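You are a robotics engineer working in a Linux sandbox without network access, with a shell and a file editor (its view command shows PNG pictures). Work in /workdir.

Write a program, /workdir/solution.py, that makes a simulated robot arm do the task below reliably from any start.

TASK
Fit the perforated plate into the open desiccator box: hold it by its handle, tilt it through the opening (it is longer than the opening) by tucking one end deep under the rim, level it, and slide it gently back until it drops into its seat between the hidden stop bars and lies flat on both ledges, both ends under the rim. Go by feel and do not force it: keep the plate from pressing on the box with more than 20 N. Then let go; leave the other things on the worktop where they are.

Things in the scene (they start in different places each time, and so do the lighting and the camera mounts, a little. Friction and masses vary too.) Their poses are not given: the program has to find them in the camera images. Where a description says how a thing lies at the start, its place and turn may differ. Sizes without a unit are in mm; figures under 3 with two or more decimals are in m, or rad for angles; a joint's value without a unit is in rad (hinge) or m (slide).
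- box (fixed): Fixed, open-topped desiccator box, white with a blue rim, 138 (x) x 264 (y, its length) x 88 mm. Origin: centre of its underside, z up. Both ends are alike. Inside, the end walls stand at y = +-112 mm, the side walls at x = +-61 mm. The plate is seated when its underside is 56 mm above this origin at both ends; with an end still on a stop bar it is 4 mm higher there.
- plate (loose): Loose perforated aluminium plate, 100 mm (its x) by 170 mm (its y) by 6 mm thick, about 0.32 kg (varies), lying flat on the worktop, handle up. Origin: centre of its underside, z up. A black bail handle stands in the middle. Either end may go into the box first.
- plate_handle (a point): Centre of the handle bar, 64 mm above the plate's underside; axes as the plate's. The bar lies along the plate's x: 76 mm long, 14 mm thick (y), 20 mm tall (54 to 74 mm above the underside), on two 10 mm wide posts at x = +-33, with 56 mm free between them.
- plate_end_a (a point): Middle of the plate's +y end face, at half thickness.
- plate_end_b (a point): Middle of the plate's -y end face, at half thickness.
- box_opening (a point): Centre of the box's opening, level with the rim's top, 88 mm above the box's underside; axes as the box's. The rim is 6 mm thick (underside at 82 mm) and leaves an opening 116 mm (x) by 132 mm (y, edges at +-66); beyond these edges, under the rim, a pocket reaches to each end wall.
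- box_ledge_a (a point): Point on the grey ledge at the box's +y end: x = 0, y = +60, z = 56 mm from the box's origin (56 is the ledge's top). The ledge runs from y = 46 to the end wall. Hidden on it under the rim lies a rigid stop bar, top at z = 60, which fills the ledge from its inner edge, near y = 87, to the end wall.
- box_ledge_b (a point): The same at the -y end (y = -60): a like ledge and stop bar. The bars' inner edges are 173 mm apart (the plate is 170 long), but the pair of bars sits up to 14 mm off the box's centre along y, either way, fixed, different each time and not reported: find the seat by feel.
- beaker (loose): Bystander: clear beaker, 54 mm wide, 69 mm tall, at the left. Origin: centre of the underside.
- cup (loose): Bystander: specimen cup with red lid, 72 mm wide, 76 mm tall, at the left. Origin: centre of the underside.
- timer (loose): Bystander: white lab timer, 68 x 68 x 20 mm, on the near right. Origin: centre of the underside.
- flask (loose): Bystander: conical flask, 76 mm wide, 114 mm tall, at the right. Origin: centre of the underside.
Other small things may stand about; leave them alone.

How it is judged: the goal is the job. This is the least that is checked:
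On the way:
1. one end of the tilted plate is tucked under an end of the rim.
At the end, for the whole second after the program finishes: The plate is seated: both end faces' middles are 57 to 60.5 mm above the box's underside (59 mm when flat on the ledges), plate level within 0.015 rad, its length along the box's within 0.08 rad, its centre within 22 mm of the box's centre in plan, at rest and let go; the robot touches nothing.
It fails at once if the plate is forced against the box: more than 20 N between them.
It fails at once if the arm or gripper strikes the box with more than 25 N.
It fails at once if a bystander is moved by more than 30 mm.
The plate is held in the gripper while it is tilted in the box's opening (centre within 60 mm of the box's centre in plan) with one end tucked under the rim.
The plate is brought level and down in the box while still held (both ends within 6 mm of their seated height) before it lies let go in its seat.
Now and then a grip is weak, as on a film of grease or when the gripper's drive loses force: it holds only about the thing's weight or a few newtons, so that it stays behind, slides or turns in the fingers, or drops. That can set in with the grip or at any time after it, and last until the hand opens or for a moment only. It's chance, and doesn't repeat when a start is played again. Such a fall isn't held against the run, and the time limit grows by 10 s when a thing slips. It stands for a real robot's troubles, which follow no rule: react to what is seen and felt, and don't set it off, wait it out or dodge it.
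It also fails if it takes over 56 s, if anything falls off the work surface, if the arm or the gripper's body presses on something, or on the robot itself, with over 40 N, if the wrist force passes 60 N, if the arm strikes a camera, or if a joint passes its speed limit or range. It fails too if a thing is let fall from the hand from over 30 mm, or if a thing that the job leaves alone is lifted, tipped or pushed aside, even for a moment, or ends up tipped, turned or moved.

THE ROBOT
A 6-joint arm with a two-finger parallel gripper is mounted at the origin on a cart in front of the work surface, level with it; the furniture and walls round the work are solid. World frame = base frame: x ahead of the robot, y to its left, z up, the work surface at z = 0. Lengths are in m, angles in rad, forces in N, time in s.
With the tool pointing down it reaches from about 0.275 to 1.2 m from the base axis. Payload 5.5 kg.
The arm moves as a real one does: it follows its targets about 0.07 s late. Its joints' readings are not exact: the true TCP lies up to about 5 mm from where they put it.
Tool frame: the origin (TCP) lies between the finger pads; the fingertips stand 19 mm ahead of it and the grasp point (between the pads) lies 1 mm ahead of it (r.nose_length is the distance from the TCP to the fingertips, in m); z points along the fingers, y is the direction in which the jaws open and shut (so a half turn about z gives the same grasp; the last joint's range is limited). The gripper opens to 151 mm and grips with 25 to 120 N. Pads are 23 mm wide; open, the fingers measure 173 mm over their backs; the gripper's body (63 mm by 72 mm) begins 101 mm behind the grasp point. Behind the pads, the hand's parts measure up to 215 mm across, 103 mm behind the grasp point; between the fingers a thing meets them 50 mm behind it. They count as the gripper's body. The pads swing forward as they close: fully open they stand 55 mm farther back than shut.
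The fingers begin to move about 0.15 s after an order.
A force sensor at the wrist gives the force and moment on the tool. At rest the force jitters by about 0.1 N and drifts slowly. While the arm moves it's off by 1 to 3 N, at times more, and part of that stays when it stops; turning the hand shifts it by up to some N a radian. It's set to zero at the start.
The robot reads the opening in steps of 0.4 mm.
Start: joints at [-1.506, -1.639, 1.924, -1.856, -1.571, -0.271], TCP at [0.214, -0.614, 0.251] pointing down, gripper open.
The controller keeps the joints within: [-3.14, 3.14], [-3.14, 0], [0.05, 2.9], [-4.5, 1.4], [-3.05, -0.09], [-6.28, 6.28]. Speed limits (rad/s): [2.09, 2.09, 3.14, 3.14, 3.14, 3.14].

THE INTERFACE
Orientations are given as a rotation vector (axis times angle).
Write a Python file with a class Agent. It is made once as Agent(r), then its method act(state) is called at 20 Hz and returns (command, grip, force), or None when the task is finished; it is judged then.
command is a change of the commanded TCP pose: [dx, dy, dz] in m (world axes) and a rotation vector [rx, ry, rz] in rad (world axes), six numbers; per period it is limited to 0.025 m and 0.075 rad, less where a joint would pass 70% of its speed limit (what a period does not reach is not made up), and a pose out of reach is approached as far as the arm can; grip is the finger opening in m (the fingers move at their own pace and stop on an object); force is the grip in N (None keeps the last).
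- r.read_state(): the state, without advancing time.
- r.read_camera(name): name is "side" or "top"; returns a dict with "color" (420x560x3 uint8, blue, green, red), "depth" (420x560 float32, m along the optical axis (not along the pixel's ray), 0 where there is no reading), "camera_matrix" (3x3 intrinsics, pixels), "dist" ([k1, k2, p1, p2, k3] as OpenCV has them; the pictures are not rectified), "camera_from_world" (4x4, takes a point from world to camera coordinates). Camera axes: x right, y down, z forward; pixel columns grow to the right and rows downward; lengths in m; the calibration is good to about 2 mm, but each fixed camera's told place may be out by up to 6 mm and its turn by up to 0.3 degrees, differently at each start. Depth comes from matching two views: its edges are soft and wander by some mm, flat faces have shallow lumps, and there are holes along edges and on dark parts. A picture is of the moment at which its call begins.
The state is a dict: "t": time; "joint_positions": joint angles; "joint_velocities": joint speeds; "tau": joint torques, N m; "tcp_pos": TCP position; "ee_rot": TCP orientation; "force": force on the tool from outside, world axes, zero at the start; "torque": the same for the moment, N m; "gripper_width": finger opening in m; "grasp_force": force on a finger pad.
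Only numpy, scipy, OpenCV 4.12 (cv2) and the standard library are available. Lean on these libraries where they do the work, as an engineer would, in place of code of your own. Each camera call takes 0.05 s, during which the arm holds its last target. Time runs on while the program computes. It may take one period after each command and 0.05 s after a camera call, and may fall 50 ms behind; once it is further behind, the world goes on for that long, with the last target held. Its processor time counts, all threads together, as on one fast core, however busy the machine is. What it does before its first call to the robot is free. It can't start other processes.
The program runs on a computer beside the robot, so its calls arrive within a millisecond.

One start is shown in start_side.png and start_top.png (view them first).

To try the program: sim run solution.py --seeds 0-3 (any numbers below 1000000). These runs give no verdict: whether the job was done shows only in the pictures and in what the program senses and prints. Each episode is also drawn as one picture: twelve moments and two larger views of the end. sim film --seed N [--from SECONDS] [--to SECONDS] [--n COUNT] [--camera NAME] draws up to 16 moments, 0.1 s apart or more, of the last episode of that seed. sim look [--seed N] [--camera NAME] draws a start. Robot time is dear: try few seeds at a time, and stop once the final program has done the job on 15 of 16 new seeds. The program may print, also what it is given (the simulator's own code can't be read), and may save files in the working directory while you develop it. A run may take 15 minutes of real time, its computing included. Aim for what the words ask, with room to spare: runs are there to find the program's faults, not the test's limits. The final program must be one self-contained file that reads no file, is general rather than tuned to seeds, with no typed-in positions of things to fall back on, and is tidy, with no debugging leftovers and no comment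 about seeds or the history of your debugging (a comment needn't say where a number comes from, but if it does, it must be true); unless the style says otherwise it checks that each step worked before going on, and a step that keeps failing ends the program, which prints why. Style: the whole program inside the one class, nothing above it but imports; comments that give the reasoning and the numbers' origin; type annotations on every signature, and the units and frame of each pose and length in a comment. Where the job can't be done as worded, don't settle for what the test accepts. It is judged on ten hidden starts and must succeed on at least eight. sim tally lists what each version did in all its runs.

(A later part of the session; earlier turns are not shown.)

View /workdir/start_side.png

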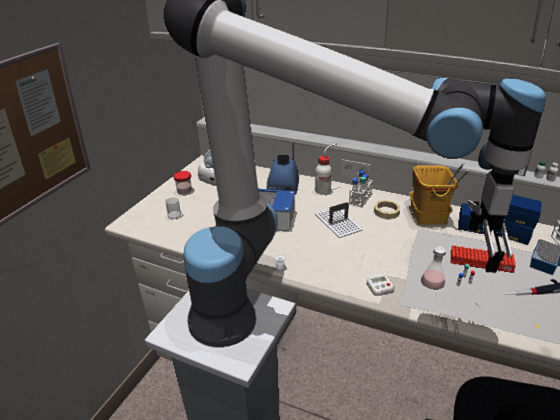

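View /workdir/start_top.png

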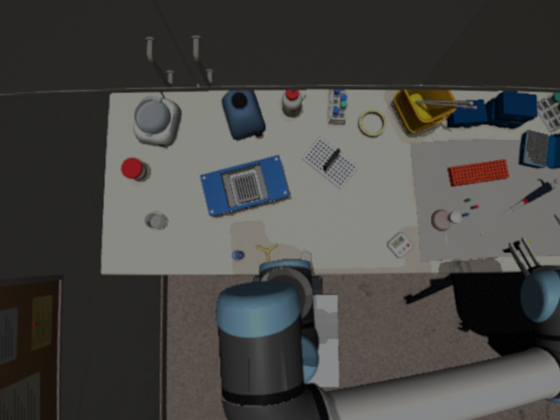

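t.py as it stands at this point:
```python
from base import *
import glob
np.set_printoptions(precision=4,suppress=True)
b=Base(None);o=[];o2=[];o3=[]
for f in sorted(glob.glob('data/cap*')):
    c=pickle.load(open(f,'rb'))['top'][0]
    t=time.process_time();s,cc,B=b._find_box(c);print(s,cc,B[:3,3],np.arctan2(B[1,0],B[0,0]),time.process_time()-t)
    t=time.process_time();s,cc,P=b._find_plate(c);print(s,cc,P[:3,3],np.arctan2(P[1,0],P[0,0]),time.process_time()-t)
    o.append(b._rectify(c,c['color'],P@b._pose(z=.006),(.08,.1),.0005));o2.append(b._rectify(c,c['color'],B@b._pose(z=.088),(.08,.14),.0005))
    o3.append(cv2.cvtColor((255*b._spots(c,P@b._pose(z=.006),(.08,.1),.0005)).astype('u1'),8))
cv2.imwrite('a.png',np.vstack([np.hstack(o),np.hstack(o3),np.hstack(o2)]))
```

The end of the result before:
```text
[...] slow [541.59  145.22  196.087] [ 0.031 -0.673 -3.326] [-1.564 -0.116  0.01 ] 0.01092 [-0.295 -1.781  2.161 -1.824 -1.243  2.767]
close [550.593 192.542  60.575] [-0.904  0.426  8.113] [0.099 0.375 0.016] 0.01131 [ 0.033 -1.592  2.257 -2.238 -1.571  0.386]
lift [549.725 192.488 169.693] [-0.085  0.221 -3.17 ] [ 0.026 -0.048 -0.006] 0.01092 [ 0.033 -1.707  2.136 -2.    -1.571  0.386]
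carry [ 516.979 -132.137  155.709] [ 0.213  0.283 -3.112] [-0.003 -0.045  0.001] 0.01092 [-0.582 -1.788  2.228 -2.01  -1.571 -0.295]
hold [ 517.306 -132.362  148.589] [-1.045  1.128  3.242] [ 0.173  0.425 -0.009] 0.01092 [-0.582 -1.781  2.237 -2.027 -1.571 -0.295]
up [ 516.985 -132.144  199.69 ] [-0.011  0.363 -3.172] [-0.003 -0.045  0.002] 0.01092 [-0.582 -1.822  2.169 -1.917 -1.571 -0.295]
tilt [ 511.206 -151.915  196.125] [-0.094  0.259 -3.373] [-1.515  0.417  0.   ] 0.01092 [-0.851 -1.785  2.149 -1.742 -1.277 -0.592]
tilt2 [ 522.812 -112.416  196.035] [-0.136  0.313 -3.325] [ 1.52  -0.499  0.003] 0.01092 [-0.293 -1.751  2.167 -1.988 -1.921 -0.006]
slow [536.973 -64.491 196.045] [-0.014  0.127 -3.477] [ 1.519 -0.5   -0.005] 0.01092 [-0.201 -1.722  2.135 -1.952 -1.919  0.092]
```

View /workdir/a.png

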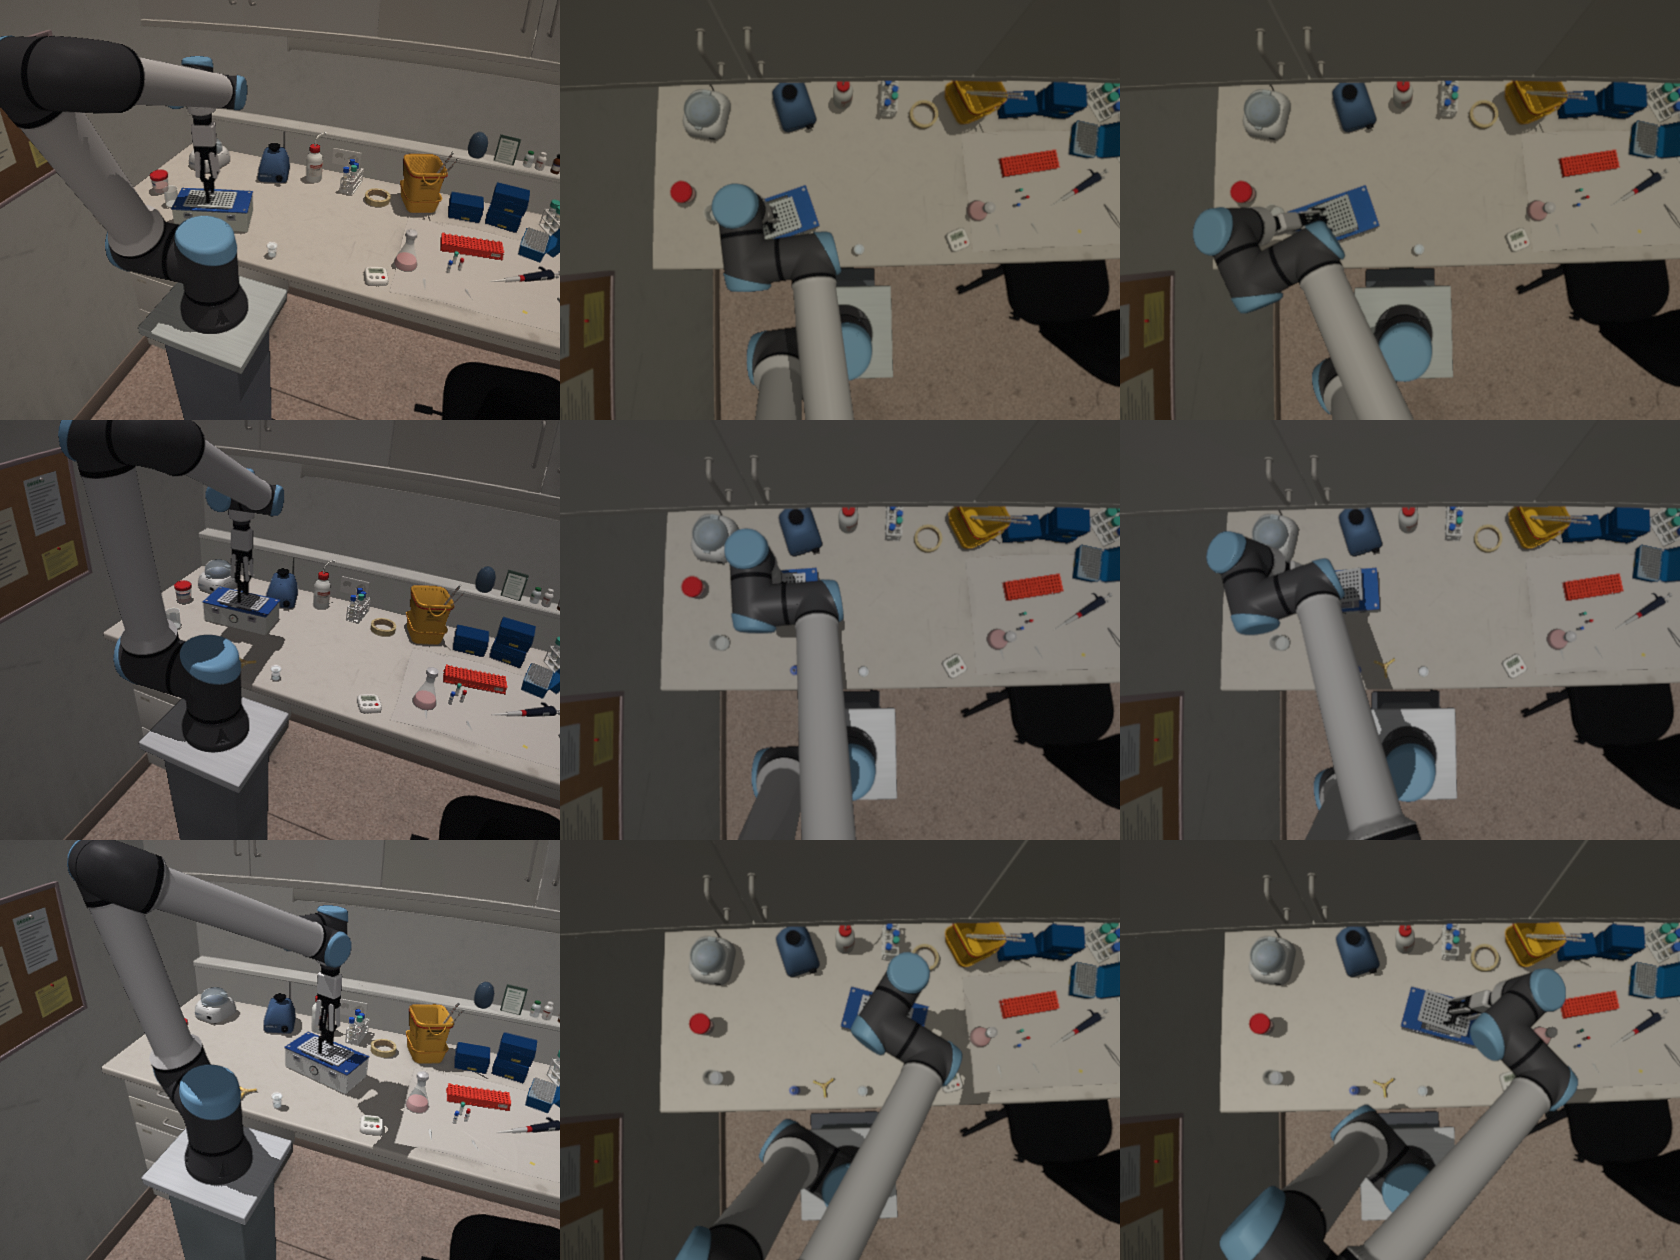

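```bash
cd /workdir; cat > solution.py <<'E'
from typing import Any, Callable, Generator, Optional, Sequence

import cv2
import numpy as np
from scipy.optimize import least_squares
from scipy.spatial.transform import Rotation


class Agent:
    """Fits the perforated plate into the desiccator box.

    The top camera finds box and plate. A second picture, of the plate in the hand, and a touch
    on the rim cancel the errors of camera, arm and grasp. The rest goes by feel: tuck the leading
    end in as far as the end wall, level, slide back to the far stop bar, lay the plate down and
    feel for the near bar. After any setback the hand lets go, looks again and carries on from
    wherever the plate lies.

    Units are m, rad, N and s throughout. Poses are 4x4 matrices, in the world frame unless said
    otherwise. The box frame is the task's, turned so that the plate is tucked in at its +y end.
    A "station" (y, z, tilt) places the plate in the box frame: y and z are those of the lower
    edge of its leading end, and tilt is how far that end points down.
    Steps are generators that yield the commanded TCP pose once per control period.
    """

    class Setback(Exception):
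        """A step did not work; the message says why."""

    Step = Generator[np.ndarray, None, Any]

    PERIOD = 0.05
    ATTEMPTS = 4

    # Plate frame, m, from the task's description.
    PLATE_HALF_X, PLATE_HALF_Y, PLATE_THICK = 0.050, 0.085, 0.006
    HANDLE_HALF_X, HANDLE_HALF_Y, HANDLE_Z = 0.038, 0.007, 0.064
    # The 7 x 13 holes: pitch (m, plate frame) and count to each side, read off top pictures.
    PITCH_X, PITCH_Y, HOLES_X, HOLES_Y = 0.0125, 0.0122, 3, 6

    # Box frame, m, from the task's description.
    BOX_HALF_X, BOX_HALF_Y, OPENING_X, OPENING_Y = 0.069, 0.132, 0.058, 0.066
    RIM_TOP, RIM_UNDER, BAR_TOP, LEDGE_TOP = 0.088, 0.082, 0.060, 0.056
    WALL_Y, SEAT_PLAY, SEAT_SHIFT = 0.112, 0.003, 0.014

    GRASP_Z = 0.060  # m, TCP in the plate frame: a little deep, so the pads cover the whole bar
    PAD_SWING = 0.0013  # m along the tool that the pads move on while squeezing (measured)
    JAWS_OPEN = 0.054  # m: 20 mm to each side of the bar, more than camera and arm err together
    JAWS_EMPTY = 0.006  # m: the opening reads about 11 mm on the squeezed bar
    SOFT_GRIP, FIRM_GRIP = 25.0, 80.0  # N
    # m above the rim when carrying: the bar can slide 33 mm down the pads before it is lost.
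    CARRY_GAP = 0.033
    # m: top of the wrist behind the TCP (estimated from joint angles and pictures), and the room
    # kept between its middle and the wall cabinet (its radius, the door handles and a margin).
    WRIST_BACK, WRIST_ROOM = 0.435, 0.095

    # rad. The entry is steep; deep in the pocket the tilt must be near asin(28 / 170), at which
    # the leading end clears the stop bar by as much as the trailing end clears the rim.
    ENTRY_TILT, DEEP_TILT = 0.30, 0.175
    # rad: with the trailing end on its ledge, the leading end passes 3 mm over its stop bar.
    SLIDE_TILT = -0.04

    # Contact measured about 6.5 N/mm and a stop takes about 0.12 s, so a touch at 10 mm/s
    # overshoots by some 8 N, well within the 20 N allowed.
    TOUCH_SPEED, THREAD_SPEED = 0.010, 0.022  # m/s: with contact expected, and not expected
    # N: contact that is put up with (above the sensor's noise in slow motion), that counts as a
    # touch, that counts as a stop while sliding with friction, and that ends a step.
    BRUSH, TOUCH, STOP, JAM = 1.5, 2.5, 4.0, 10.0
    YIELD_GAIN = 5e-5  # m per N and period: a third of the deflection, stable despite the lag
    YIELD_LIMIT = 0.007  # m: giving way by more means that the plate has moved in the fingers

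    def __init__(self, r: Any) -> None:
        self.r = r
        self.state = r.read_state()
        self.target = self._tcp()  # commanded TCP pose
        self.travel_z = self.target[2, 3]  # m, world: the start height clears the worktop's things
        self.jaws, self.grip_force = self.JAWS_OPEN, self.SOFT_GRIP
        self.holding = False
        self.tare = np.zeros(3)  # N, world axes: the wrist's reading without contact
        self.cabinet_x = np.inf  # m, world: front of the wall cabinet
        self.box_seen = np.eye(4)  # box pose as the top camera has it
        self.box = np.eye(4)  # box pose as the arm must aim at it with the present grasp
        self.station = np.zeros(3)  # commanded station
        self.give = np.zeros(3)  # m, box frame: how far the path has yielded to contact
        self.script = self._run()

    def act(self, state: dict) -> Optional[tuple[np.ndarray, float, float]]:
        """Advances the job by one period."""
        self.state = state
        goal = next(self.script, None)
        if goal is None:
            return None
        command = self._difference(self.target, goal)
        self.target = goal
        return command, self.jaws, self.grip_force

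    # ------------------------------------------------------------------ the job

    def _run(self) -> Step:
        """The whole job, with its retries."""
        try:
            self.cabinet_x = self._find_cabinet(self._shoot("side"))
            self.box_seen = self._find_box(self._shoot("top"))
            self.box = self.box_seen.copy()
            for attempt in range(1, self.ATTEMPTS + 1):
                plate = self._find_plate(self._shoot("top"))
                try:
                    yield from self._fit(plate)
                    print("The plate is seated: both stop bars were felt.")
                    return
                except self.Setback as why:
                    print(f"Attempt {attempt} failed at {self.state['t']:.1f} s: {why}.")
                yield from self._set_down()
                yield from self._let_go()
                yield from self._stand_aside()
            print(f"Giving up after {self.ATTEMPTS} attempts.")
        except self.Setback as why:
            print(f"Giving up: {why}.")

    def _fit(self, plate: np.ndarray) -> Step:
        """One attempt, from the plate's pose as the top camera has it."""
        self.give = np.zeros(3)
        inside = self._station_of(plate)
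        if inside is None:
            yield from self._grasp(self._resting_pose(plate))
            yield from self._carry()
            yield from self._register()
            yield from self._enter()
        else:
            side, self.station = inside
            yield from self._grasp(self._plate_at(self.station) @ self._pose(x=side))
            yield from self._resume(side)
        if self.station[2] > 0:
            yield from self._tuck()
        yield from self._seat()
        yield from self._let_go()

    def _grasp(self, plate: np.ndarray) -> Step:
        """Takes the plate, lying at the given pose, by its handle."""
        hand = self._hand(plate) @ self._pose(z=self.PAD_SWING)
        # 0.07 m back along the tool, the fingertips clear both the handle and the box.
        yield from self._move(self._lean_clear(hand @ self._pose(z=-0.07)), 0.27)
        yield from self._move(hand, 0.10)
        yield from self._settle()
        yield from self._move(hand, 0.10)
        if np.linalg.norm(self.state["force"]) > self.JAM:
            raise self.Setback("the open fingers met something")
        # The pads swing forward as they close: close softly and give way, then tighten.
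        self.jaws = 0.0
        for self.grip_force in np.r_[[self.SOFT_GRIP] * 10, np.linspace(self.SOFT_GRIP, self.FIRM_GRIP, 8)]:
            yield self._pose(*self._yielding(self.state["force"] - self.tare)) @ self.target
        if not self.JAWS_EMPTY < self.state["gripper_width"] < 2.5 * self.HANDLE_HALF_Y:
            raise self.Setback("the fingers did not close on the handle")
        self.holding = True

    def _carry(self) -> Step:
        """Lifts the plate and brings it over the box, in sight of the top camera."""
        plate = self._held(self.target)
        level = self._pose(*plate[:3, 3], yaw=self._yaw(plate))
        yield from self._move(self._aloft(level), 0.13)
        # The forearm runs to the right of the hand, so a lean to the right bares half the plate.
        shown = self.box.copy()
        shown[:3, :3] = self._pose(tilt=self.ENTRY_TILT)[:3, :3] @ shown[:3, :3]
        yield from self._move(self._aloft(shown), 0.22)
        yield from self._settle()

    def _register(self) -> Step:
        """Corrects the box's pose for this grasp: in plan by sight, in height by touch."""
        expected = self._held(self._tcp())
        seen = self._find_held_plate(self._shoot("top"), expected)
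        if seen is not None:
            self.box = self._pose(*(expected[:3, 3] - seen)) @ self.box_seen
        # Level and centred, the plate spans the opening: a safe place to leave it if need be.
        self.station = np.array([self.PLATE_HALF_Y, self.RIM_TOP + self.CARRY_GAP, 0.0])
        yield from self._move(self._aloft(self._plate_at(self.station)), 0.10)
        yield from self._settle()
        # Any lean from the cabinet is taken out on the way down, 4 mm short of the rim.
        self.station[1] = self.RIM_TOP + 0.004
        if (yield from self._lower(self._hand(self._plate_at(self.station)))):
            raise self.Setback("the plate has slid or turned in the fingers")
        touch = yield from self._probe((0, -0.009, 0), self.TOUCH)
        if touch is None:
            raise self.Setback("the rim was not felt where it was seen")
        if seen is None:
            raise self.Setback("the plate was not recognised in the hand")
        self.box[2, 3] += touch[1] - self.RIM_TOP
        self.station[1] -= touch[1] - self.RIM_TOP

    def _enter(self) -> Step:
        """Draws the leading end back over the opening and dips it in."""
        # 11 mm inside the opening's edge, yet over the ledge, which would catch it in a fall.
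        y, z = self.OPENING_Y - 0.011, self.RIM_TOP + 0.006
        for station in ((self.PLATE_HALF_Y, z, 0), (y, z, 0), (y, z - 0.003, self.ENTRY_TILT / 2)):
            self.station = np.array(station)
            yield from self._move(self._hand(self._plate_at(self.station)), 0.06, 0.3)
        yield from self._settle()
        yield from self._follow([self._threaded(y)], self.THREAD_SPEED)

    def _resume(self, side: float) -> Step:
        """Lifts a plate regrasped in the box back on to the path; side is its x (m, box frame)."""
        y, _, tilt = self.station
        self.station = self.station + (0, 0.003, 0)
        yield from self._move(self._hand(self._plate_at(self.station) @ self._pose(x=side)), self.TOUCH_SPEED)
        yield from self._move(self._hand(self._plate_at(self.station)), self.TOUCH_SPEED)
        empty = self.tare
        yield from self._settle()
        # Hanging free, the plate adds its weight of about 3.1 N and nothing else.
        weight = np.array([0, 0, -3.1])
        if np.linalg.norm(self.tare - empty - weight) > self.BRUSH:
            self.tare = empty + weight
        if tilt > 0:
            y = np.clip(y, self.OPENING_Y - 0.011, self.WALL_Y - 0.008)
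            on_path = self._threaded(y)
            yield from self._follow([(self.station[0], *on_path[1:]), on_path], self.THREAD_SPEED)

    def _tuck(self) -> Step:
        """Threads the leading end under the rim up to the end wall and levels the plate."""
        near_wall = self.WALL_Y - 0.007
        path = [self._threaded(y) for y in np.linspace(self.station[0], near_wall, 12)]
        if (yield from self._follow(path, self.THREAD_SPEED, (0, 1, 0), self.STOP)):
            raise self.Setback("the leading end caught short of the end wall")
        wall = yield from self._probe((0.014, 0, 0), self.TOUCH)
        if wall is None:
            raise self.Setback("the end wall was not felt")
        # Wall to far rim edge is 178 mm, 8 more than the plate. The upper edge touched, 1 mm
        # ahead of the lower one, so 3 mm back leaves 4 mm at each end.
        y = wall[0] - 0.003
        level = (y, (self.BAR_TOP + self.RIM_UNDER - self.PLATE_THICK) / 2, 0)
        yield from self._follow([(y, *self.station[1:]), level], self.THREAD_SPEED)

    def _seat(self) -> Step:
        """Slides the level plate back into its seat and makes sure that it is in.

        The trailing end rides on its ledge, so it must meet its stop bar and cannot skip the
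        seat, which has only 3 mm of play.
        """
        rise = -2 * self.PLATE_HALF_Y * np.sin(self.SLIDE_TILT)  # m, leading over trailing end
        reach = self.SEAT_SHIFT + 0.006  # m to each side of the centre: any seat, and a margin
        y, z = max(self.station[0], self.PLATE_HALF_Y + reach), self.BAR_TOP + 0.002 + rise
        path = [(self.station[0], z - 0.002, 0), (y, z - 0.002, 0), (y, z, self.SLIDE_TILT)]
        yield from self._follow(path, self.THREAD_SPEED)
        before = self.tare
        yield from self._settle()
        if self.tare[2] - before[2] > self.TOUCH:
            raise self.Setback("the plate has sunk on to the ledges")
        ledge = yield from self._probe((0, -0.014, 0), self.TOUCH)
        if ledge is None:
            raise self.Setback("the ledge was not felt")
        far = yield from self._probe((self.PLATE_HALF_Y - reach - y, 0, 0), self.STOP)
        if far is None:
            raise self.Setback("the far stop bar was not felt")
        y = far[0] + self.SEAT_PLAY / 2
        path = [(y, *self.station[1:]), (y, self.station[1] - rise, 0)]
        yield from self._follow(path, self.TOUCH_SPEED)
        # A leading end that lay on top of its bar would slide on freely.
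        near = yield from self._probe((self.SEAT_PLAY + 0.002, 0, 0), self.STOP)
        if near is None:
            raise self.Setback("the plate is not between the stop bars")
        yield from self._follow([((far[0] + near[0]) / 2, *self.station[1:])], self.TOUCH_SPEED)
        yield from self._wait(0.1)

    def _set_down(self) -> Step:
        """Lowers a plate that is still in the hand until something bears it."""
        if self.holding:
            yield self._tcp()
            try:
                yield from self._lower(self._pose(z=-self.CARRY_GAP / 2) @ self.target)
            except self.Setback:
                pass  # It has left the hand meanwhile, so there is nothing to set down.

    def _let_go(self) -> Step:
        """Opens the hand and backs it off the handle."""
        self.holding = False
        self.jaws, self.grip_force = self.JAWS_OPEN, self.SOFT_GRIP
        yield from self._wait(0.6)
        if self.state["gripper_width"] < 4 * self.HANDLE_HALF_Y:
            raise self.Setback("the fingers did not open")
        yield from self._move(self._lean_clear(self.target @ self._pose(z=-0.05)), 0.08)

    def _stand_aside(self) -> Step:
        """Takes the arm out of the top camera's view of the plate: upright, up and to the right."""
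        x, y, _ = self.target[:3, 3]
        x = min(x, self.cabinet_x - self.WRIST_ROOM)
        for aside in (0.0, 0.33):  # m along the world's -y
            yield from self._move(self._pose(x, y - aside, self.travel_z, self._yaw(self.target), np.pi), 0.25)
        yield from self._settle()

    # ------------------------------------------------------------------ motion and feel

    def _move(self, goal: np.ndarray, speed: float, turn: float = 0.8) -> Step:
        """Moves the TCP smoothly to a pose in free space, at mean rates in m/s and rad/s."""
        start, change = self.target, self._difference(self.target, goal)
        # A lean swings the wrist much farther than the TCP, and the big joints must follow that.
        wrist = np.linalg.norm((goal - start) @ (0, 0, -self.WRIST_BACK, 1))
        length, angle = np.linalg.norm(change[:3]), np.linalg.norm(change[3:])
        # The cubic's peak acceleration is 6 * length / time ** 2; it is kept to 1.5 m/s^2.
        time = max(length / speed, angle / turn, wrist / 0.28, np.sqrt(6 * max(length, wrist) / 1.5))
        for s in np.linspace(0, 1, int(time / self.PERIOD) + 2)[1:]:
            self._check_hold()
            yield self._advanced(start, change * s * s * (3 - 2 * s))

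    def _lower(self, goal: np.ndarray) -> Step:
        """Lowers the TCP slowly towards a pose; returns whether a touch cut that short."""
        start, change = self.target, self._difference(self.target, goal)
        for s in self._progress(abs(change[2]), 1.2 * self.TOUCH_SPEED):
            self._check_hold()
            if self.state["force"][2] - self.tare[2] > self.TOUCH:
                yield self._tcp()
                return True
            yield self._advanced(start, change * s)
        return False

    def _follow(self, path: Sequence, speed: float, ahead: Sequence[float] = (0, 0, 0),
                limit: float = np.inf) -> Step:
        """Takes the plate through stations, no part of it faster than speed (m/s).

        It gives way to contact from the sides, from above and from below. Returns whether it was
        stopped by more than limit (N) against the direction ahead (unit vector, box frame).
        """
        path = np.array([self.station, *path], float)
        legs = np.diff(path, axis=0)
        trailing = legs[:, 1] + 2 * self.PLATE_HALF_Y * legs[:, 2]
        along = np.r_[0, np.cumsum(np.hypot(legs[:, 0], np.maximum(abs(legs[:, 1]), abs(trailing))))]
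        soft_axes = np.array([1, 0, 1]) * (1 - np.abs(ahead))
        for s in self._progress(along[-1], speed):
            self._check_hold()
            force = (self.state["force"] - self.tare) @ self.box[:3, :3]  # N, box axes
            if -force @ ahead > limit:
                return True
            if np.linalg.norm(force) > self.JAM:
                raise self.Setback("the plate jammed")
            self.give += soft_axes * self._yielding(force)
            if np.abs(self.give).max() > self.YIELD_LIMIT:
                raise self.Setback("the plate has moved in the fingers")
            self.station = np.array([np.interp(s * along[-1], along, column) for column in path.T])
            yield self._hand(self._plate_at(self.station))
        return False

    def _probe(self, stroke: Sequence[float], limit: float) -> Step:
        """Feels along a change of station for limit (N); returns the station of contact, or None."""
        stroke = np.array(stroke, float)
        way = stroke / np.linalg.norm(stroke)
        if not (yield from self._follow([self.station + stroke], self.TOUCH_SPEED, (0, *way[:2]), limit)):
            return None
        # The target has run ahead of the arm: take it back to where the plate really is.
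        lag = (self._held(self._tcp()) - self._held(self.target))[:3, 3] @ self.box[:3, :3]
        self.station = self.station + way * (lag[1:] @ way[:2])
        yield self._hand(self._plate_at(self.station))
        yield from self._wait(0.15)
        return self.station.copy()

    def _progress(self, length: float, speed: float) -> np.ndarray:
        """Share of a length (m) done by each period at a speed (m/s), with ramps of 0.2 s."""
        pace = np.convolve(np.ones(int(length / speed / self.PERIOD) + 1), np.ones(4))
        return np.cumsum(pace) / pace.sum()

    def _yielding(self, force: np.ndarray) -> np.ndarray:
        """How far (m, in the force's axes) to give way to a contact force in one period."""
        return self.YIELD_GAIN * (force - np.clip(force, -self.BRUSH, self.BRUSH))

    def _wait(self, time: float) -> Step:
        """Holds still for a time (s)."""
        for _ in range(round(time / self.PERIOD)):
            self._check_hold()
            yield self.target

    def _settle(self) -> Step:
        """Lets the arm come to rest and takes the wrist's zero anew, as motion shifts it."""
        yield from self._wait(0.2)
        readings = []
        for _ in range(3):
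            yield from self._wait(self.PERIOD)
            readings.append(self.state["force"])
        self.tare = np.mean(readings, axis=0)
        # The controller drops what a period cannot reach; more than the arm's sag shows that.
        if np.linalg.norm(self._difference(self.target, self._tcp())[:3]) > 0.002:
            self.target = self._tcp()

    def _check_hold(self) -> None:
        """Ends the attempt if the fingers have shut on nothing."""
        if self.holding and self.state["gripper_width"] < self.JAWS_EMPTY:
            self.holding = False
            raise self.Setback("the plate slipped out of the fingers")

    # ------------------------------------------------------------------ geometry

    @staticmethod
    def _pose(x: float = 0, y: float = 0, z: float = 0, yaw: float = 0, tilt: float = 0) -> np.ndarray:
        """Pose at (x, y, z) m in its parent frame, turned about z and then about its own x."""
        pose = np.eye(4)
        pose[:3, :3] = Rotation.from_euler("ZX", [yaw, tilt]).as_matrix()
        pose[:3, 3] = x, y, z
        return pose

    @staticmethod
    def _yaw(pose: np.ndarray) -> float:
        """Heading (rad) of a pose's x axis in its parent frame."""
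        return float(np.arctan2(pose[1, 0], pose[0, 0]))

    @staticmethod
    def _difference(start: np.ndarray, goal: np.ndarray) -> np.ndarray:
        """Shift (m) and rotation vector (rad) from one pose to another, in world axes."""
        turn = Rotation.from_matrix(goal[:3, :3] @ start[:3, :3].T)
        return np.r_[goal[:3, 3] - start[:3, 3], turn.as_rotvec()]

    @staticmethod
    def _advanced(start: np.ndarray, change: np.ndarray) -> np.ndarray:
        """A pose after a shift (m) and a turn in place (rotation vector), in its parent's axes."""
        pose = start.copy()
        pose[:3, 3] += change[:3]
        pose[:3, :3] = Rotation.from_rotvec(change[3:]).as_matrix() @ start[:3, :3]
        return pose

    def _tcp(self) -> np.ndarray:
        """TCP pose as the joints report it."""
        return self._advanced(np.eye(4), np.r_[self.state["tcp_pos"], self.state["ee_rot"]])

    def _held(self, hand: np.ndarray) -> np.ndarray:
        """Pose of the plate held at a TCP pose."""
        return hand @ self._pose(z=self.GRASP_Z + self.PAD_SWING, tilt=np.pi)

    def _hand(self, plate: np.ndarray) -> np.ndarray:
        """TCP pose that holds the plate at a pose: of the two alike, the one nearer the present."""
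        hand = plate @ self._pose(z=self.GRASP_Z + self.PAD_SWING, tilt=np.pi)
        return hand if hand[:3, 0] @ self.target[:3, 0] >= 0 else hand @ self._pose(yaw=np.pi)

    def _plate_at(self, station: np.ndarray) -> np.ndarray:
        """Pose of the plate at a station."""
        y, z, tilt = station
        return self.box @ self._pose(*(self.give + (0, y, z)), tilt=-tilt) @ self._pose(y=-self.PLATE_HALF_Y)

    def _threaded(self, y: float) -> np.ndarray:
        """Station at y (m, box frame) midway between what is under and over the plate.

        Easing the tilt from 14 to 34 mm under the rim keeps 4 mm or more both ways.
        """
        tilt = np.interp(y - self.OPENING_Y, (0.014, 0.034), (self.ENTRY_TILT, self.DEEP_TILT))
        low = max(self.BAR_TOP, self.RIM_TOP - (y + self.OPENING_Y) * np.tan(tilt))
        high = self.RIM_UNDER - self.PLATE_THICK / np.cos(tilt) - max(y - self.OPENING_Y, 0) * np.tan(tilt)
        return np.array([y, (low + high) / 2, tilt])

    def _lean_clear(self, hand: np.ndarray) -> np.ndarray:
        """A raised TCP pose, leant towards the robot as far as keeps the wrist off the cabinet."""
        excess = (hand @ (0, 0, -self.WRIST_BACK, 1))[0] + self.WRIST_ROOM - self.cabinet_x
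        return self._advanced(hand, np.array([0, 0, 0, 0, -max(excess, 0) / self.WRIST_BACK, 0]))

    def _aloft(self, plate: np.ndarray) -> np.ndarray:
        """TCP pose over a plate pose that puts the plate's lowest corner at carrying height."""
        hand = self._lean_clear(self._hand(plate))
        plate = self._held(hand)
        lowest = plate[2, 3] - np.abs(plate[2, :2]) @ (self.PLATE_HALF_X, self.PLATE_HALF_Y)
        return self._pose(z=self.RIM_TOP + self.CARRY_GAP - lowest) @ hand

    def _at_height(self, point: np.ndarray, z: float) -> np.ndarray:
        """A point (m, world) moved along the top camera's line of sight to a known height."""
        return self.eye + (point - self.eye) * (z - self.eye[2]) / (point[2] - self.eye[2])

    def _resting_pose(self, plate: np.ndarray) -> np.ndarray:
        """A seen plate pose, made exact if it lies flat on the worktop or on the rim."""
        for z in (0.0, self.RIM_TOP):
            if abs(plate[2, 3] - z) < 0.018 and plate[2, 2] > np.cos(0.1):
                return self._pose(*self._at_height(plate[:3, 3], z), yaw=self._yaw(plate))
        if plate[2, 2] < np.cos(0.8):
            raise self.Setback("the plate lies too steeply to be taken by its handle")
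        return plate

    def _station_of(self, plate: np.ndarray) -> Optional[tuple[float, np.ndarray]]:
        """x (m, box frame) and station of a plate seen lying in the box, or None if it is not in.

        If it has dipped into the other end, that end becomes the box frame's +y.
        """
        local = np.linalg.inv(self.box_seen) @ plate
        tilt = np.arcsin(local[1, 2])
        level = abs(tilt) < self.DEEP_TILT / 2
        x, y, z = local[:3, 3]
        if abs(x) > self.OPENING_X or abs(y) > self.OPENING_Y or (level and z > (self.BAR_TOP + self.RIM_TOP) / 2):
            return None
        if tilt < 0 and not level:
            self.box, self.box_seen = (box @ self._pose(yaw=np.pi) for box in (self.box, self.box_seen))
            return self._station_of(plate)
        # Its supports tell its height better than the camera: a ledge and a bar, or the rim's edge.
        tilt = 0.0 if level else tilt
        z = (self.LEDGE_TOP + self.BAR_TOP) / 2 if level else self.RIM_TOP - (y + self.OPENING_Y) * np.tan(tilt)
        x, y, _, _ = np.linalg.inv(self.box_seen) @ (*self._at_height(plate[:3, 3], z), 1)
        return x, np.array([y + self.PLATE_HALF_Y * np.cos(tilt), z - self.PLATE_HALF_Y * np.sin(tilt), tilt])

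    # ------------------------------------------------------------------ sight

    def _shoot(self, name: str) -> dict:
        """A camera's picture, with "cloud": each pixel's point (m, world; NaN without depth)."""
        shot = dict(self.r.read_camera(name))
        depth = np.where(shot["depth"] > 0, shot["depth"], np.nan)
        pixels = np.indices(depth.shape, np.float32)[::-1].reshape(2, -1).T.copy()
        rays = cv2.undistortPoints(pixels[:, None], shot["camera_matrix"], shot["dist"])
        points = np.dstack([rays.reshape(*depth.shape, 2) * depth[..., None], depth])
        camera = np.linalg.inv(shot["camera_from_world"])
        shot["cloud"] = cv2.transform(points, camera[:3])
        shot["color"] = shot["color"].astype(np.float32)
        if name == "top":
            self.eye = camera[:3, 3]
        return shot

    @staticmethod
    def _grid(half: Sequence[float], step: float) -> Sequence[np.ndarray]:
        """x and y (m) of a centred grid with given half sizes and spacing (m)."""
        return np.meshgrid(*(np.arange(-round(h / step), round(h / step) + 1) * step for h in half))

    @staticmethod
    def _rectify(shot: dict, image: np.ndarray, plane: np.ndarray, half: Sequence[float], step: float,
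                 interpolation: int = cv2.INTER_CUBIC) -> np.ndarray:
        """An image resampled on a centred grid (m) in the xy plane of a pose."""
        nx, ny = (round(h / step) for h in half)
        cells = np.array([[step, 0, -nx * step], [0, step, -ny * step], [0, 0, 0], [0, 0, 1]])
        homography = (shot["camera_from_world"] @ plane @ cells)[:3]
        maps = cv2.initUndistortRectifyMap(shot["camera_matrix"], shot["dist"], np.linalg.inv(homography),
                                           np.eye(3), (2 * nx + 1, 2 * ny + 1), cv2.CV_32FC1)
        return cv2.remap(image, *maps, interpolation, borderMode=cv2.BORDER_REPLICATE)

    def _match(self, view: np.ndarray, model: Callable, radius: float, step: float,
               yaws: Sequence[float]) -> tuple[float, np.ndarray]:
        """Best score and pose (view's frame) of a model of some radius (m) in a rectified view."""
        x, y = self._grid((radius, radius), step)
        best = (-np.inf, np.eye(4))
        for yaw in yaws:
            c, s = np.cos(yaw), np.sin(yaw)
            template = model(c * x + s * y, c * y - s * x).astype(np.float32)
            scores = cv2.matchTemplate(view.astype(np.float32), template, cv2.TM_CCORR) / template.sum()
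            _, score, _, cell = cv2.minMaxLoc(scores)
            if score > best[0]:
                best = score, self._pose(*(cell - np.array(scores.shape[::-1]) // 2) * step, yaw=yaw)
        return best

    @staticmethod
    def _rectangle(x: np.ndarray, y: np.ndarray, half_x: float, half_y: float) -> np.ndarray:
        """1 inside a centred rectangle (m), 0 outside, with edges soft over two pixels (6 mm)."""
        return np.clip(0.5 + (half_x - abs(x)) / 0.006, 0, 1) * np.clip(0.5 + (half_y - abs(y)) / 0.006, 0, 1)

    def _rim_model(self, x: np.ndarray, y: np.ndarray) -> np.ndarray:
        """Where the rim is, over x and y (m, box frame)."""
        outline = self._rectangle(x, y, self.BOX_HALF_X, self.BOX_HALF_Y)
        return outline - self._rectangle(x, y, self.OPENING_X, self.OPENING_Y)

    def _hole_model(self, x: np.ndarray, y: np.ndarray) -> np.ndarray:
        """Where the holes are, over x and y (m, plate frame)."""
        i, j = np.round(x / self.PITCH_X), np.round(y / self.PITCH_Y)
        distance = np.hypot(x - i * self.PITCH_X, y - j * self.PITCH_Y)
        return np.exp(-(distance / 0.003) ** 2) * (abs(i) <= self.HOLES_X) * (abs(j) <= self.HOLES_Y)

    def _plate_model(self, x: np.ndarray, y: np.ndarray) -> np.ndarray:
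        """Holes and handle bar as two layers, over x and y (m, plate frame)."""
        return np.dstack([self._hole_model(x, y), self._rectangle(x, y, self.HANDLE_HALF_X, self.HANDLE_HALF_Y)])

    @staticmethod
    def _find_cabinet(shot: dict) -> float:
        """x (m, world) of whatever faces the robot over the worktop at the raised wrist's height."""
        x, y, z = shot["cloud"].reshape(-1, 3).T
        facing = (x > 0.4) & (abs(y) < 0.4) & (z > 0.6) & (z < 0.7)
        return float(np.median(x[facing])) if facing.any() else np.inf

    def _find_box(self, shot: dict) -> np.ndarray:
        """Box pose from its blue rim. Depth only picks the rim out; colour has the sharper edges."""
        blue = shot["color"][..., 0] - shot["color"][..., 2]
        mask = (blue > 0.25 * shot["color"][..., 0]) & (abs(shot["cloud"][..., 2] - self.RIM_TOP) < 0.025)
        z = (self.RIM_TOP + self.RIM_UNDER) / 2  # its sides are blue too
        plane = self._pose(self.SEARCH_X, 0, z)
        view = self._rectify(shot, cv2.blur(mask.astype(np.float32), (3, 3)), plane, self.SEARCH_HALF, 0.008)
        score, pose = self._match(view, self._rim_model, 0.15, 0.008, np.radians(np.arange(-90, 90, 4)))
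        if score < 0.5:
            raise self.Setback("the box is not in sight")
        plane = plane @ pose
        half, step = np.array([self.BOX_HALF_X, self.BOX_HALF_Y]) + 0.011, 0.001
        try:
            _, warp = cv2.findTransformECC(
                self._rim_model(*self._grid(half, step)).astype(np.float32),
                self._rectify(shot, blue, plane, half, step), np.eye(2, 3, dtype=np.float32),
                cv2.MOTION_EUCLIDEAN, (cv2.TERM_CRITERIA_COUNT | cv2.TERM_CRITERIA_EPS, 40, 1e-5), None, 5)
        except cv2.error as error:
            raise self.Setback("the rim's outline could not be fitted") from error
        box = plane @ self._pose(*(warp @ (*half, step) - half), -z, self._yaw(warp))
        # The hand leans towards the leading end, so that is to be the end away from the cabinet.
        return box if box[0, 1] <= 0 else box @ self._pose(yaw=np.pi)

    def _spots(self, shot: dict, plane: np.ndarray, half: Sequence[float], step: float) -> np.ndarray:
        """How much each cell of a rectified view looks like a hole, from 0 to 1.

        The Hessian's smaller eigenvalue answers to dark dots but not to edges, and on the
        logarithm of brightness it does so in light and shade alike.
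        """
        grey = self._rectify(shot, np.log(shot["color"][..., 1] + 10), plane, half, step)
        grey = cv2.GaussianBlur(grey, (0, 0), 0.0015 / step)
        xx, yy, xy = (cv2.Sobel(grey, -1, *order) / (4 * step ** 2) for order in ((2, 0), (0, 2), (1, 1)))
        return np.clip(((xx + yy) / 2 - np.hypot((xx - yy) / 2, xy)) / self.HOLE_CURVATURE, 0, 1)

    def _hole_evidence(self, shot: dict, plane: np.ndarray, half: Sequence[float], step: float) -> np.ndarray:
        """Rectified view: positive on holes, negative where none is, 0 where the plane is hidden."""
        cloud = self._rectify(shot, shot["cloud"], plane, half, step, cv2.INTER_NEAREST)
        in_sight = (cloud - plane[:3, 3]) @ plane[:3, 2] < 0.018  # m: more than depth errs
        return (self._spots(shot, plane, half, step) - 0.15) * in_sight

    def _find_plate(self, shot: dict) -> np.ndarray:
        """Pose of the loose plate, however it lies: tries the densest patches of dots in turn."""
        step, ground = 0.0025, self._pose(self.SEARCH_X)
        cloud = self._rectify(shot, shot["cloud"], ground, self.SEARCH_HALF, step, cv2.INTER_NEAREST)
        dots = (self._spots(shot, ground, self.SEARCH_HALF, step) > 0.5) & (abs(cloud[..., 2] - 0.05) < 0.08)
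        density = cv2.GaussianBlur(dots.astype(np.float32), (0, 0), 0.035 / step)
        x, y = self._grid(self.SEARCH_HALF, step)
        # The black handle tells one row of holes from the next when the rim hides the plate's ends.
        value = shot["color"].max(axis=2)
        worktop = np.median(self._rectify(shot, value, ground, self.SEARCH_HALF, 0.01))
        black = np.clip(0.5 - value / worktop, 0, 1)
        best_score, best_face, half = 0.0, ground, (0.16, 0.16)
        for _ in range(5):
            peak = np.unravel_index(density.argmax(), density.shape)
            patch = np.hypot(x - x[peak], y - y[peak]) < self.PLATE_HALF_Y
            density[patch] = 0
            if np.count_nonzero(dots & patch) < 30:
                continue
            plane = self._fit_plane(cloud[dots & patch])
            above = plane @ self._pose(z=self.HANDLE_Z - self.PLATE_THICK)
            view = np.dstack([self._hole_evidence(shot, plane, half, step),
                              self._rectify(shot, black, above, half, step)])
            score, pose = self._match(view, self._plate_model, 0.09, step, np.radians(np.arange(-90, 90, 3)))
            if score > best_score:
                best_score, best_face = score, plane @ pose
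        if best_score < self.PLATE_SCORE:
            raise self.Setback("the plate is not in sight, handle up")
        return self._fit_holes(shot, self._fit_holes(shot, best_face)) @ self._pose(z=-self.PLATE_THICK)

    def _fit_plane(self, points: np.ndarray) -> np.ndarray:
        """Pose whose xy plane runs through most of the points (m, world)."""
        centre = np.median(points, axis=0).astype(float)
        x, y, z = (points - centre).T

        def misfit(p: np.ndarray) -> np.ndarray:
            """Heights (m) over the points of the plane with slopes p[0], p[1] and offset p[2]."""
            return p[0] * x + p[1] * y + p[2] - z

        slope_x, slope_y, offset = least_squares(misfit, np.zeros(3), loss="cauchy", f_scale=0.003).x
        turn, _ = Rotation.align_vectors([[-slope_x, -slope_y, 1]], [[0, 0, 1]])
        return self._advanced(self._pose(*centre), np.r_[0, 0, offset, turn.as_rotvec()])

    def _fit_holes(self, shot: dict, face: np.ndarray) -> np.ndarray:
        """Refines the pose of the plate's upper face on the centres of the holes in sight."""
        half, step = (self.PLATE_HALF_X, self.PLATE_HALF_Y), 0.0005
        blobs = (self._hole_evidence(shot, face, half, step) > 0.35).astype(np.uint8)
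        _, _, stats, centres = cv2.connectedComponentsWithStats(blobs)
        found, pitch = centres[1:] * step - half, (self.PITCH_X, self.PITCH_Y)  # m, face's frame
        index = np.round(found / pitch)
        size = stats[1:, [cv2.CC_STAT_WIDTH, cv2.CC_STAT_HEIGHT]] * step
        # Whole holes only: on the grid, 3 to 8 mm across, and outside the rows by the handle.
        good = ((np.linalg.norm(found - index * pitch, axis=1) < 0.003) & (abs(size - 0.0055) < 0.0026).all(axis=1)
                & (abs(index) <= (self.HOLES_X, self.HOLES_Y)).all(axis=1) & (abs(index[:, 1]) > 1))
        if good.sum() < 15:
            raise self.Setback("too few of the plate's holes are in sight")
        guess = shot["camera_from_world"] @ face
        rays = found[good] @ guess[:3, :2].T + guess[:3, 3]
        turn, shift = cv2.solvePnPRefineLM(
            np.c_[index[good] * pitch, np.zeros(good.sum())], rays[:, :2] / rays[:, 2:], np.eye(3), None,
            cv2.Rodrigues(guess[:3, :3])[0], guess[:3, 3:].copy())
        return np.linalg.inv(shot["camera_from_world"]) @ self._advanced(np.eye(4), np.r_[shift, turn].ravel())

    def _find_held_plate(self, shot: dict, expected: np.ndarray) -> Optional[np.ndarray]:
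        """Where the camera has the origin (m, world) of a plate held near a pose, or None."""
        face = expected @ self._pose(z=self.PLATE_THICK)
        view = self._hole_evidence(shot, face, (0.115, 0.115), 0.001)
        score, pose = self._match(view, self._hole_model, 0.09, 0.001, [0.0])
        if score < self.HELD_SCORE:
            return None
        return self._at_height((expected @ pose)[:3, 3], expected[2, 3])
E
python3 - <<'E'
s=open('/workdir/solution.py').read()
s=s.replace('''
    def __init__(self, r''','''
    # m, world: middle (x) and half sizes of the area searched, the worktop ahead of the robot.
    SEARCH_X, SEARCH_HALF = 0.5, (0.36, 0.6)
    HOLE_CURVATURE = 15000.0  # 1/m^2 in log brightness: the plate's holes reach this in pictures
    PLATE_SCORE, HELD_SCORE = 0.08, 0.03

    def __init__(self, r''',1)
s=s.replace("        self.box_seen = np.eye(4)","        self.eye = np.zeros(3)  # m, world: the top camera's place\n        self.box_seen = np.eye(4)")
open('/workdir/solution.py','w').write(s)
E
cat > t.py <<'E'
from solution import *
import glob,pickle,time
np.set_printoptions(precision=4,suppress=True)
class R:
    def read_state(s): return d0['st']
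    def read_camera(s,n): return s.c[n]
d0=pickle.load(open(glob.glob('data/cap*')[0],'rb'))
class A(Agent):
    def _match(s,*a):
        o=super()._match(*a);print(' %.3f'%o[0],end='');return o
r=R();a=A(r)
if __name__=='__main__':
  for f in sorted(glob.glob('data/cap*')):
    d=pickle.load(open(f,'rb'));r.c={k:d[k][0] for k in('top','side')}
    t=time.process_time();print(a._find_cabinet(a._shoot('side')));sh=a._shoot('top');B=a._find_box(sh);print(B[:3,3],a._yaw(B));P=a._find_plate(sh);print(P[:3,3],P[:3,2],a._yaw(P),a._resting_pose(P)[:3,3],time.process_time()-t)
  for f in sorted(glob.glob('data/exp*')):
    log,S=pickle.load(open(f,'rb'))
    for n in '345':
        r.c={'top':S['top'+n]};e=a._held(S['top'+n]['tcp']);p=a._find_held_plate(a._shoot('top'),e);print(' ',n,None if p is None else p-e[:3,3])
E
python3 t.py; for i in $(seq 10 33); do sim look --seed $i --camera top; done | tail -2
```

```text
0.6078616380691528
 0.848[0.3714 0.2231 0.    ] 0.31341220524678987
 0.181 0.009 0.149 0.165 0.002[ 0.5102 -0.2392  0.0006] [-0.0033 -0.0203  0.9998] 0.5429480191232297 [ 0.5103 -0.2393  0.    ] 0.5665131499999999
0.6133323907852173
 0.849[0.5383 0.2161 0.    ] 0.058668172257336726
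 0.184 0.078 -0.012 0.181 0.041[ 0.5348 -0.1779  0.0039] [-0.0015  0.0066  1.    ] 1.199810161664372 [ 0.5355 -0.1785  0.    ] 0.56082337
0.6085728406906128
 0.849[ 0.5296 -0.2689  0.    ] 2.7988272695964707
 0.225 0.239 -0.018 0.236[0.5084 0.1437 0.0031] [ 0.0015 -0.0051  1.    ] 1.4615619403701743 [0.5089 0.1439 0.    ] 0.4478608399999997
0.6142890453338623
 0.855[ 0.5178 -0.1326  0.    ] 2.854431377274407
 0.188 0.199 -0.002 0.044 0.196[0.5494 0.1918 0.0054] [ 0.0035 -0.0032  1.    ] -0.355180100008952 [0.5504 0.1925 0.    ] 0.5578841099999998
 0.130  3 [-0.005   0.0057  0.    ]
 0.170  4 [-0.0053  0.0058  0.    ]
 0.136  5 [-0.0038  0.006  -0.    ]
 0.015  3 None
 0.123  4 [ 0.0027 -0.0052 -0.    ]
 0.147  5 [ 0.0029 -0.0058  0.    ]
 0.001  3 None
 0.227  4 [ 0.0007  0.0017 -0.    ]
 0.019  5 None
picture: /workdir/pics/look_24.png
picture: /workdir/pics/look_25.png
```

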